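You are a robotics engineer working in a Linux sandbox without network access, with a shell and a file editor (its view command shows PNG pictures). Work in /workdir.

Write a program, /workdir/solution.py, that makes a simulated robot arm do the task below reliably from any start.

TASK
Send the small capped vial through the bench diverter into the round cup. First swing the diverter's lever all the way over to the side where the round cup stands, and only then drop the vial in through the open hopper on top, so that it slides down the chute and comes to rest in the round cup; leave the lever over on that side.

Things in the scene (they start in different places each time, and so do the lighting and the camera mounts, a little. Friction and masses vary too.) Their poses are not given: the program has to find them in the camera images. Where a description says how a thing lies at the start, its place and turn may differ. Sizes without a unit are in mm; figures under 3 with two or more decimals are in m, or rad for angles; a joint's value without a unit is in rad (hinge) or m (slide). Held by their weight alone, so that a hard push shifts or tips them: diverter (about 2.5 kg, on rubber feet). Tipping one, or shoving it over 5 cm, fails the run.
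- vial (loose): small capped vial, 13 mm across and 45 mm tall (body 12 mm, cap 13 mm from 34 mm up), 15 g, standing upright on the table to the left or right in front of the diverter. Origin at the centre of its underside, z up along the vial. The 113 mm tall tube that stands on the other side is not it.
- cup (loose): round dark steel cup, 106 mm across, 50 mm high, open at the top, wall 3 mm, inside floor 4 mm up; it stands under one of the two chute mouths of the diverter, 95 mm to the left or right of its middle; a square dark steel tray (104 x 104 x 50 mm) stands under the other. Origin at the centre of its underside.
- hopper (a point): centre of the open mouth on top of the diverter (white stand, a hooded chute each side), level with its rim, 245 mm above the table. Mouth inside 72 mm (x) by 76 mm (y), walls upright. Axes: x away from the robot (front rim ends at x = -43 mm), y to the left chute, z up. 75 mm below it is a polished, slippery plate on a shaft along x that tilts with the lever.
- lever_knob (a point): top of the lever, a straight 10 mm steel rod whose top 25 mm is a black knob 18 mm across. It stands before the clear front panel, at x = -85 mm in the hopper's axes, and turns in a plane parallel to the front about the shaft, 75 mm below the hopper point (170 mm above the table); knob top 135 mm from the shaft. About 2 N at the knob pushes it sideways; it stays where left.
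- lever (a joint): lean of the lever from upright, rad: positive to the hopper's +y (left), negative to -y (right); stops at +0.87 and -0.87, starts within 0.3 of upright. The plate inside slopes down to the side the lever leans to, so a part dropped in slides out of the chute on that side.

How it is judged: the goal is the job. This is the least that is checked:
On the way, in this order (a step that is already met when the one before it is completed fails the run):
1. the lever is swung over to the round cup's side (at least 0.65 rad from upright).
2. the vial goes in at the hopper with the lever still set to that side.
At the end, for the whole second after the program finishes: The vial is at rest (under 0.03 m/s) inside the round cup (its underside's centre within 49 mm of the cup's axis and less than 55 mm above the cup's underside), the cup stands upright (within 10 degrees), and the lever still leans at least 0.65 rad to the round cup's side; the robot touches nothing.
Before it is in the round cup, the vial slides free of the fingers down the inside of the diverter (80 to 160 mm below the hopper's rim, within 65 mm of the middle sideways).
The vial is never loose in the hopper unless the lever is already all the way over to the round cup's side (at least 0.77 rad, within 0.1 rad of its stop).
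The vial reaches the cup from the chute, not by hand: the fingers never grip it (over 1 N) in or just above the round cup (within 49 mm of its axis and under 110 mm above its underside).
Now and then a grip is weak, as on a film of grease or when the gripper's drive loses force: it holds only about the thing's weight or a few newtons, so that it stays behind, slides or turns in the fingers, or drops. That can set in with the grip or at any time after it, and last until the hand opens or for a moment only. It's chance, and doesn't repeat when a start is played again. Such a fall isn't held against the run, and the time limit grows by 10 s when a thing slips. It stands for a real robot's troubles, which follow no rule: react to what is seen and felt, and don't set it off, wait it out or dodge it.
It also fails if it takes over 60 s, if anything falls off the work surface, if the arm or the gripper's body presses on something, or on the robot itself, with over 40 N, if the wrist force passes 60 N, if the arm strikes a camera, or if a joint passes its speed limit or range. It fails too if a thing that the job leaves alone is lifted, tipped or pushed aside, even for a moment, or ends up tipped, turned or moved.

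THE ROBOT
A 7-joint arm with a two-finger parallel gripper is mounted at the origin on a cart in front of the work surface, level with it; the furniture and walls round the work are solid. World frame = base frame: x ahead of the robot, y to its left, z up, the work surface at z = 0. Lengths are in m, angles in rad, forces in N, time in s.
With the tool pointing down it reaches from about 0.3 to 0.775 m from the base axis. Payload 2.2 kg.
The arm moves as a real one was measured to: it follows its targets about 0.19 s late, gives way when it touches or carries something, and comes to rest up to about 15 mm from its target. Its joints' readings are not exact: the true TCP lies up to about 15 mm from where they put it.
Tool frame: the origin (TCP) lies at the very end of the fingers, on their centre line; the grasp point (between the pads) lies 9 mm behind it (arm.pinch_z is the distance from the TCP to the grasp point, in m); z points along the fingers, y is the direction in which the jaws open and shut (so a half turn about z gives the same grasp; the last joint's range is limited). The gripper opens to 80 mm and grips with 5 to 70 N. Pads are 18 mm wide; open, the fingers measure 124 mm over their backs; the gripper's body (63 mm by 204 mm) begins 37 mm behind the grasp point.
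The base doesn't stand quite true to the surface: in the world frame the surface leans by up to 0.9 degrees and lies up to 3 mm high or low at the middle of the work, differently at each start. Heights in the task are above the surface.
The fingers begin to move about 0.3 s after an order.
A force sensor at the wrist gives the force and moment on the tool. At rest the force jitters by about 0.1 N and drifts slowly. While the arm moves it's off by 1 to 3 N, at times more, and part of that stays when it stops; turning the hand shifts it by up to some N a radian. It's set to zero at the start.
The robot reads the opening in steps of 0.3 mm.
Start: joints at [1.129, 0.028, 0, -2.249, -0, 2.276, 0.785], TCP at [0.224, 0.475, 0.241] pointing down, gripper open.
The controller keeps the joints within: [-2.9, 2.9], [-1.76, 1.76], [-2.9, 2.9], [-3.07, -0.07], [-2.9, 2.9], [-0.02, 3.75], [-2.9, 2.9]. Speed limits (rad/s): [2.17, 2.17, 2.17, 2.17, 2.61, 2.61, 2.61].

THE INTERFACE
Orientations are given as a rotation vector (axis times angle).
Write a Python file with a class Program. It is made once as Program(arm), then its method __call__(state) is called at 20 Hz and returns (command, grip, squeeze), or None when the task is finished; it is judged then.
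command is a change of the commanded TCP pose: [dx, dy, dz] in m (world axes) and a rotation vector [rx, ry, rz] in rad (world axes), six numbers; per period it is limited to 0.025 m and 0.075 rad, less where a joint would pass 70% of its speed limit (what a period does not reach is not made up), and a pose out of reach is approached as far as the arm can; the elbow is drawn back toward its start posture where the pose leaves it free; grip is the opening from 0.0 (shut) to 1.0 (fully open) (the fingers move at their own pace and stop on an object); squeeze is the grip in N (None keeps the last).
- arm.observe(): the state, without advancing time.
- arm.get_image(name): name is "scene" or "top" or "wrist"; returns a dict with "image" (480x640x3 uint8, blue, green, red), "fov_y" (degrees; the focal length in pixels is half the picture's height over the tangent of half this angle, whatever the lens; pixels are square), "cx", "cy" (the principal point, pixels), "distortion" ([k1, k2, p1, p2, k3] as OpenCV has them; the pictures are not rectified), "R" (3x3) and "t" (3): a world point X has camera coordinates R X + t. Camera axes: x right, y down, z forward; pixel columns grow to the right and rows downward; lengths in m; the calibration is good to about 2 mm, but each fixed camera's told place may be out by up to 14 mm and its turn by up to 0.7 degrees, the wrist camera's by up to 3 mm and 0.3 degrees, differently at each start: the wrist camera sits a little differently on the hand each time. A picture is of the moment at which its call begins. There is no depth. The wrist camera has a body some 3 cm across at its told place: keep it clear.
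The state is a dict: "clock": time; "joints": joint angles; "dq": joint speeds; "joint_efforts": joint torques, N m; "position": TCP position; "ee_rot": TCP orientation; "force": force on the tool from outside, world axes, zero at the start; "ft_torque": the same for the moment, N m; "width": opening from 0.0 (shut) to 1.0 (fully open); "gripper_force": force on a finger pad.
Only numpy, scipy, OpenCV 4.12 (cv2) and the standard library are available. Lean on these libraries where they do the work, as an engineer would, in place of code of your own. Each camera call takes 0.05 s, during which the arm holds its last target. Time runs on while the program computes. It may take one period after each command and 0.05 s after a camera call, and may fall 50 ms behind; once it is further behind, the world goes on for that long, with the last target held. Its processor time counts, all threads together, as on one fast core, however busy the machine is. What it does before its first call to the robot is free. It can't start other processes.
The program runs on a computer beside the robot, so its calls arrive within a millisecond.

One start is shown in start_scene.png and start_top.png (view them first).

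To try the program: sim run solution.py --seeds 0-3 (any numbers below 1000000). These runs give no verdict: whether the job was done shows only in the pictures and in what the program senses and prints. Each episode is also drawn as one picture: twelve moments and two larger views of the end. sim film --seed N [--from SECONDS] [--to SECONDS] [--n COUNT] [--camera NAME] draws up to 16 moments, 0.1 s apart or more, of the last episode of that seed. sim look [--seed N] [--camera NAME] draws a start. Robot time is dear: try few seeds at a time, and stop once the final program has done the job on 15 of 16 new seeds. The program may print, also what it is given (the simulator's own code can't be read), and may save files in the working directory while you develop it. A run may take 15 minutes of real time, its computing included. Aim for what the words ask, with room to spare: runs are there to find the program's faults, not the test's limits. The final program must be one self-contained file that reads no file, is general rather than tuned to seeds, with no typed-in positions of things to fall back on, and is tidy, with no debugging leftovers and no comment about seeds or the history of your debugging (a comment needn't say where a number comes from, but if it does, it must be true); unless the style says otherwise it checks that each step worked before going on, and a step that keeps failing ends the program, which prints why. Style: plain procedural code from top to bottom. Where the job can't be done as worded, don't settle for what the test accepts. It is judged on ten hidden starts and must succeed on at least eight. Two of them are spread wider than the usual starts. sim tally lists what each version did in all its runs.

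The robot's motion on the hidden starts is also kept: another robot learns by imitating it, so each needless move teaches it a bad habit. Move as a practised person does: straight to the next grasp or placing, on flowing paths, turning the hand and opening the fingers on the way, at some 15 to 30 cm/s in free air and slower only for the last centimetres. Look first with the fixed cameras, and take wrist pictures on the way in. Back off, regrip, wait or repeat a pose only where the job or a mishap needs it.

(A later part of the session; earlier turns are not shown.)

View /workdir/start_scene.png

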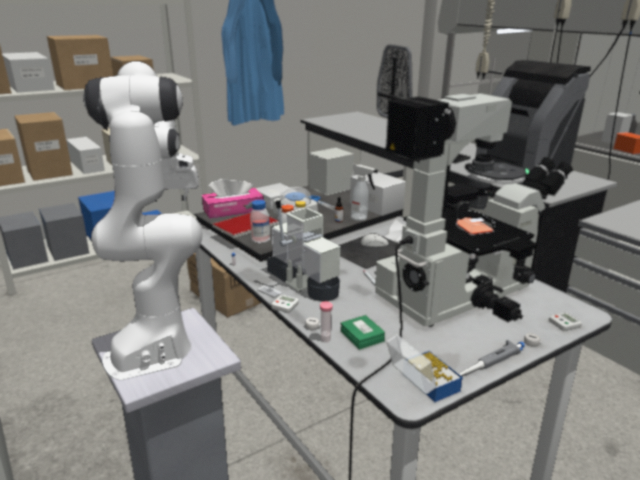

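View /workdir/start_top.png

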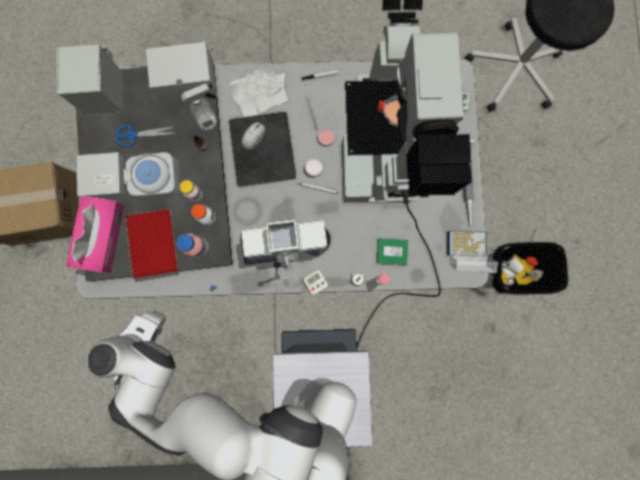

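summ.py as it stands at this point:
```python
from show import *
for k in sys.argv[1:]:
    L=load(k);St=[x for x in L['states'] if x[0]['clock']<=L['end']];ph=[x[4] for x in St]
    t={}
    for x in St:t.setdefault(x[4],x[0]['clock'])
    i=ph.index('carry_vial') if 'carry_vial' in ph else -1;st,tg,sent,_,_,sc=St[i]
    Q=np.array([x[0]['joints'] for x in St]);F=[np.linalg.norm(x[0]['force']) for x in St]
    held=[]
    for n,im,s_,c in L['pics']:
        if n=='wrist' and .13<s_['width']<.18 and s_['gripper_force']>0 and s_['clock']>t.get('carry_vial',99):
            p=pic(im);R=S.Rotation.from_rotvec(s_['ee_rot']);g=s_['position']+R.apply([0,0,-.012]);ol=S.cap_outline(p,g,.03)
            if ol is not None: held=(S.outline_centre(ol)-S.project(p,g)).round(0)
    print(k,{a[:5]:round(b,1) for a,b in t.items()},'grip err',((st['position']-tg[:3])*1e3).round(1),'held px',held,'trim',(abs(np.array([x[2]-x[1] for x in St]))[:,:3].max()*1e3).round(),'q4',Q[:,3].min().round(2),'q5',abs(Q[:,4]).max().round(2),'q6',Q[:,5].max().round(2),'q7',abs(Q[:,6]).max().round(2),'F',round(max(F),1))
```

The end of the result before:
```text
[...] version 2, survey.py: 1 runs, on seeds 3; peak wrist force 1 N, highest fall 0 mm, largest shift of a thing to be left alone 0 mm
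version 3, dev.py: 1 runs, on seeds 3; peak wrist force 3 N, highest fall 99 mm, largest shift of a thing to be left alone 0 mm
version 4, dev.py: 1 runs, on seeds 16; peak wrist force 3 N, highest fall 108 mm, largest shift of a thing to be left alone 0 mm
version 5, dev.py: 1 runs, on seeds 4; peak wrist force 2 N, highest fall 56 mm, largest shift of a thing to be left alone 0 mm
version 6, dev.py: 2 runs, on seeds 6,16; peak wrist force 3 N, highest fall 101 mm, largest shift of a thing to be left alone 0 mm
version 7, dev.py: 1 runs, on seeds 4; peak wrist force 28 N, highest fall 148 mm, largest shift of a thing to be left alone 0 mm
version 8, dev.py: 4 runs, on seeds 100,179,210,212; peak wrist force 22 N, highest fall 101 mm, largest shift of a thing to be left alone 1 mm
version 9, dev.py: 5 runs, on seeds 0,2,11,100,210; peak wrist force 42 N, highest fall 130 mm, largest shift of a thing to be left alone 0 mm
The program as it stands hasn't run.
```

View /workdir/start_scene.png

```bash
cd /workdir && ls -la data; ls; cat show.py lib.py; python3 summ.py 0 1 2 3 4 5 6 7 8 9 10 11 2>&1 | tail -30
```

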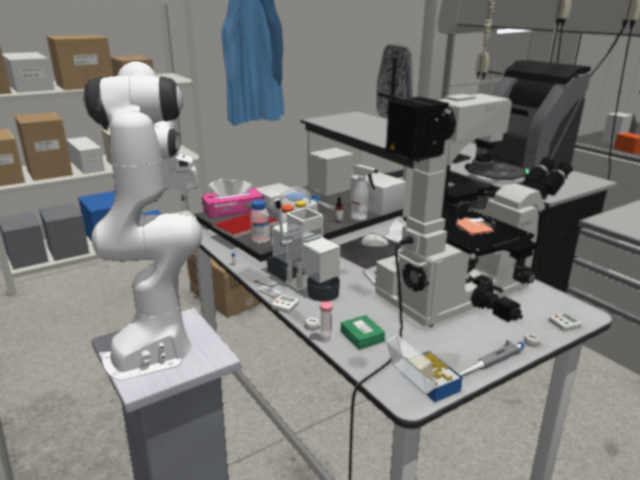

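```text
total 215016
drwxr-xr-x 2 agent agent     4096 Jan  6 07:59 .
drwxr-xr-x 5 agent agent     4096 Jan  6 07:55 ..
-rw-r--r-- 1 agent agent 14937431 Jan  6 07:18 r0.pkl
-rw-r--r-- 1 agent agent 13981570 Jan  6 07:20 r1.pkl
-rw-r--r-- 1 agent agent 27019191 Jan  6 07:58 r10.pkl
-rw-r--r-- 1 agent agent 19564699 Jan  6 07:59 r11.pkl
-rw-r--r-- 1 agent agent 15858815 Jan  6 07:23 r2.pkl
-rw-r--r-- 1 agent agent 14929575 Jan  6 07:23 r3.pkl
-rw-r--r-- 1 agent agent 22392617 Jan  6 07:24 r4.pkl
-rw-r--r-- 1 agent agent  7473111 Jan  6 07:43 r5.pkl
-rw-r--r-- 1 agent agent 20551928 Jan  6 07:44 r6.pkl
-rw-r--r-- 1 agent agent 20574403 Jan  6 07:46 r7.pkl
-rw-r--r-- 1 agent agent  6584182 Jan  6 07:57 r8.pkl
-rw-r--r-- 1 agent agent 18638884 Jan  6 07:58 r9.pkl
-rw-r--r-- 1 agent agent  2766591 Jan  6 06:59 start0.pkl
-rw-r--r-- 1 agent agent  2766591 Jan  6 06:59 start1.pkl
-rw-r--r-- 1 agent agent 12103587 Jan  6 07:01 sv0.pkl
a.png
b.png
c.png
cap.py
d1.py
data
dev.py
devtail.py
drop.py
fake.py
fin.py
kin.py
lib.py
m.py
mk.sh
old1.py
per.py
pics
show.py
solution.py
start_scene.png
start_top.png
summ.py
survey.py
t1.py
t10.py
t11.py
t12.py
t2.py
t3.py
t4.py
t5.py
t6.py
t7.py
t8.py
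t9.py
tops
import sys,pickle,numpy as np,cv2,solution as S
from types import SimpleNamespace as NS
np.set_printoptions(precision=3,suppress=True,linewidth=200)
def load(k): return pickle.load(open(f'data/r{k}.pkl','rb'))
def pic(im): return S.look(NS(arm=NS(get_image=lambda n:im)),'')
if __name__=='__main__':
    L=load(sys.argv[1])
    if len(sys.argv)>2:
      for st,tg,sent,gap,ph,sc in L['states'][::int(sys.argv[2])]:
        h=S.hand_pose(st);print(f"{st['clock']:.2f} {ph[:6]}",(S.unplace(sc['diverter'],h[:3])*1000).round(0),((h-tg)[:3]*1000).round(1),(h-tg)[3:],'trim',((sent-tg)[:3]*1000).round(0),'F',st['force'].round(1),round(st['width']*80,1),round(st['gripper_force'],1),st['joints'].round(2))
    I=[]
    for n,im,st,sc in L['pics']:
        i=im['image'].copy();cv2.putText(i,f"{st['clock']:.2f}",(5,25),0,.8,(0,255,255),2);I.append(cv2.resize(i,(480,360),interpolation=cv2.INTER_AREA))
        if sc: print(round(st['clock'],2),sc['diverter'],round(sc['lean'],2),round(sc['cup'],1),sc['cap'])
    while len(I)%4:I.append(I[0]*0)
    cv2.imwrite('a.png',np.vstack([np.hstack(I[i:i+4]) for i in range(0,len(I),4)]))
import numpy as np,cv2,pickle
np.set_printoptions(precision=4,suppress=True,linewidth=150)
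def K(c):
    f=240/np.tan(np.radians(c['fov_y'])/2); return np.array([[f,0,c['cx']],[0,f,c['cy']],[0,0,1]])
def proj(c,P):
    P=np.asarray(P,float); X=P@np.array(c['R']).T+c['t']; x=X[...,:2]/X[...,2:]
    r2=(x**2).sum(-1,keepdims=True); x=x*(1+c['distortion'][0]*r2)
    k=K(c); return x*k[0,0]+k[:2,2]
def ortho(c,z,x0=0.25,x1=0.7,y0=-0.35,y1=0.45,s=0.0006):
    X,Y=np.meshgrid(np.arange(x1,x0,-s),np.arange(y1,y0,-s),indexing='ij')
    p=proj(c,np.stack([X,Y,X*0+z],-1)).astype(np.float32)
    im=cv2.remap(c['image'],p[...,0],p[...,1],cv2.INTER_CUBIC)
    for x in np.arange(0,1,.05):
        v=int((x1-x)/s); cv2.line(im,(0,v),(12,v),(0,0,255)); cv2.putText(im,f'{x:.2f}',(14,v),0,.4,(0,0,255))
    for y in np.arange(-1,1,.05):
        u=int((y1-y)/s); cv2.line(im,(u,0),(u,12),(0,0,255)); cv2.putText(im,f'{y:.2f}',(u,24),0,.4,(0,0,255))
    return im
def ray(c,uv):
    x=cv2.undistortPoints(np.array([[uv]],float),K(c),np.array(c['distortion']))[0,0]
    R=np.array(c['R']); d=R.T@np.r_[x,1]; return -R.T@c['t'], d/np.linalg.norm(d)
def tri(cs,uvs):
    A=0;b=0
    for c,uv in zip(cs,uvs):
        o,d=ray(c,uv); M=np.eye(3)-np.outer(d,d); A=A+M; b=b+M@o
    P=np.linalg.solve(A,b); return P,np.array([proj(c,P)-uv for c,uv in zip(cs,uvs)]).ravel().round(1)
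0 {'swing': 0.0, 'reach': 4.6, 'grip_': 6.8, 'carry': 7.4, 'relea': 9.9, '': 11.3} grip err [6.6 0.2 3. ] held px [] trim 14.0 q4 -2.91 q5 0.21 q6 3.51 q7 1.09 F 3.4
1 {'swing': 0.0, 'leave': 4.4, 'grip_': 6.7, 'carry': 7.4, 'find_': 8.4, '': 10.3} grip err [ 5.8 -0.8 -1.7] held px [] trim 15.0 q4 -2.79 q5 0.25 q6 3.35 q7 1.09 F 2.3
2 {'swing': 0.0, 'leave': 3.7, 'grip_': 5.9, 'carry': 7.4, 'relea': 9.9, '': 11.0} grip err [ 7.1  1.2 -5.8] held px [] trim 30.0 q4 -2.89 q5 0.43 q6 3.3 q7 1.11 F 2.7
3 {'swing': 0.0, 'leave': 3.9, 'grip_': 6.0, 'carry': 6.7, 'relea': 9.3, '': 10.4} grip err [ 7.9 -0.7 -5. ] held px [] trim 21.0 q4 -2.86 q5 0.18 q6 3.69 q7 1.17 F 3.6
4 {'swing': 0.0, 'leave': 4.3, 'grip_': 6.6, 'carry': 7.3, 'find_': 8.2, 'retur': 10.1, 'relea': 15.6, '': 16.7} grip err [ 6.8  0.1 -6.4] held px [] trim 25.0 q4 -2.79 q5 0.25 q6 3.35 q7 1.09 F 28.5
5 {'swing': 0.0, 'leave': 4.2, '': 6.5} grip err [-4.  -5.1 -6.8] held px [] trim 14.0 q4 -2.82 q5 0.22 q6 2.58 q7 0.98 F 13.4
6 {'swing': 0.0, 'leave': 3.6, 'grip_': 9.0, 'carry': 9.8, 'relea': 12.4, '': 13.4} grip err [  4.2   1.8 -10.6] held px [] trim 15.0 q4 -2.68 q5 0.2 q6 3.16 q7 2.12 F 6.3
7 {'swing': 0.0, 'leave': 4.3, 'grip_': 10.8, 'carry': 11.5, 'find_': 11.6, '': 19.9} grip err [2.6 6.  3. ] held px [] trim 16.0 q4 -2.69 q5 0.2 q6 3.32 q7 1.78 F 15.9
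8 {'swing': 0.0, 'leave': 4.5, '': 8.6} grip err [-4.1  2.2 58.6] held px [] trim 15.0 q4 -2.59 q5 0.18 q6 2.79 q7 1.79 F 13.6
9 {'swing': 0.0, 'leave': 4.5, 'grip_': 7.3, 'carry': 7.9, 'relea': 10.3, '': 11.4} grip err [ 1.8  0.8 -0.8] held px [6. 7.] trim 16.0 q4 -2.77 q5 0.17 q6 2.81 q7 1.33 F 3.6
10 {'swing': 0.0, 'leave': 4.0, 'grip_': 8.9, 'carry': 10.2, 'relea': 15.6, '': 16.7} grip err [ 4.  -1.   7.6] held px [ 4. -3.] trim 120.0 q4 -2.99 q5 2.12 q6 3.24 q7 2.46 F 4.5
11 {'swing': 0.0, 'leave': 4.6, 'grip_': 7.5, 'carry': 8.1, 'relea': 10.5, '': 11.5} grip err [ 1.7 -0.7 -2. ] held px [5. 7.] trim 15.0 q4 -2.87 q5 0.25 q6 2.94 q7 1.1 F 3.5
```

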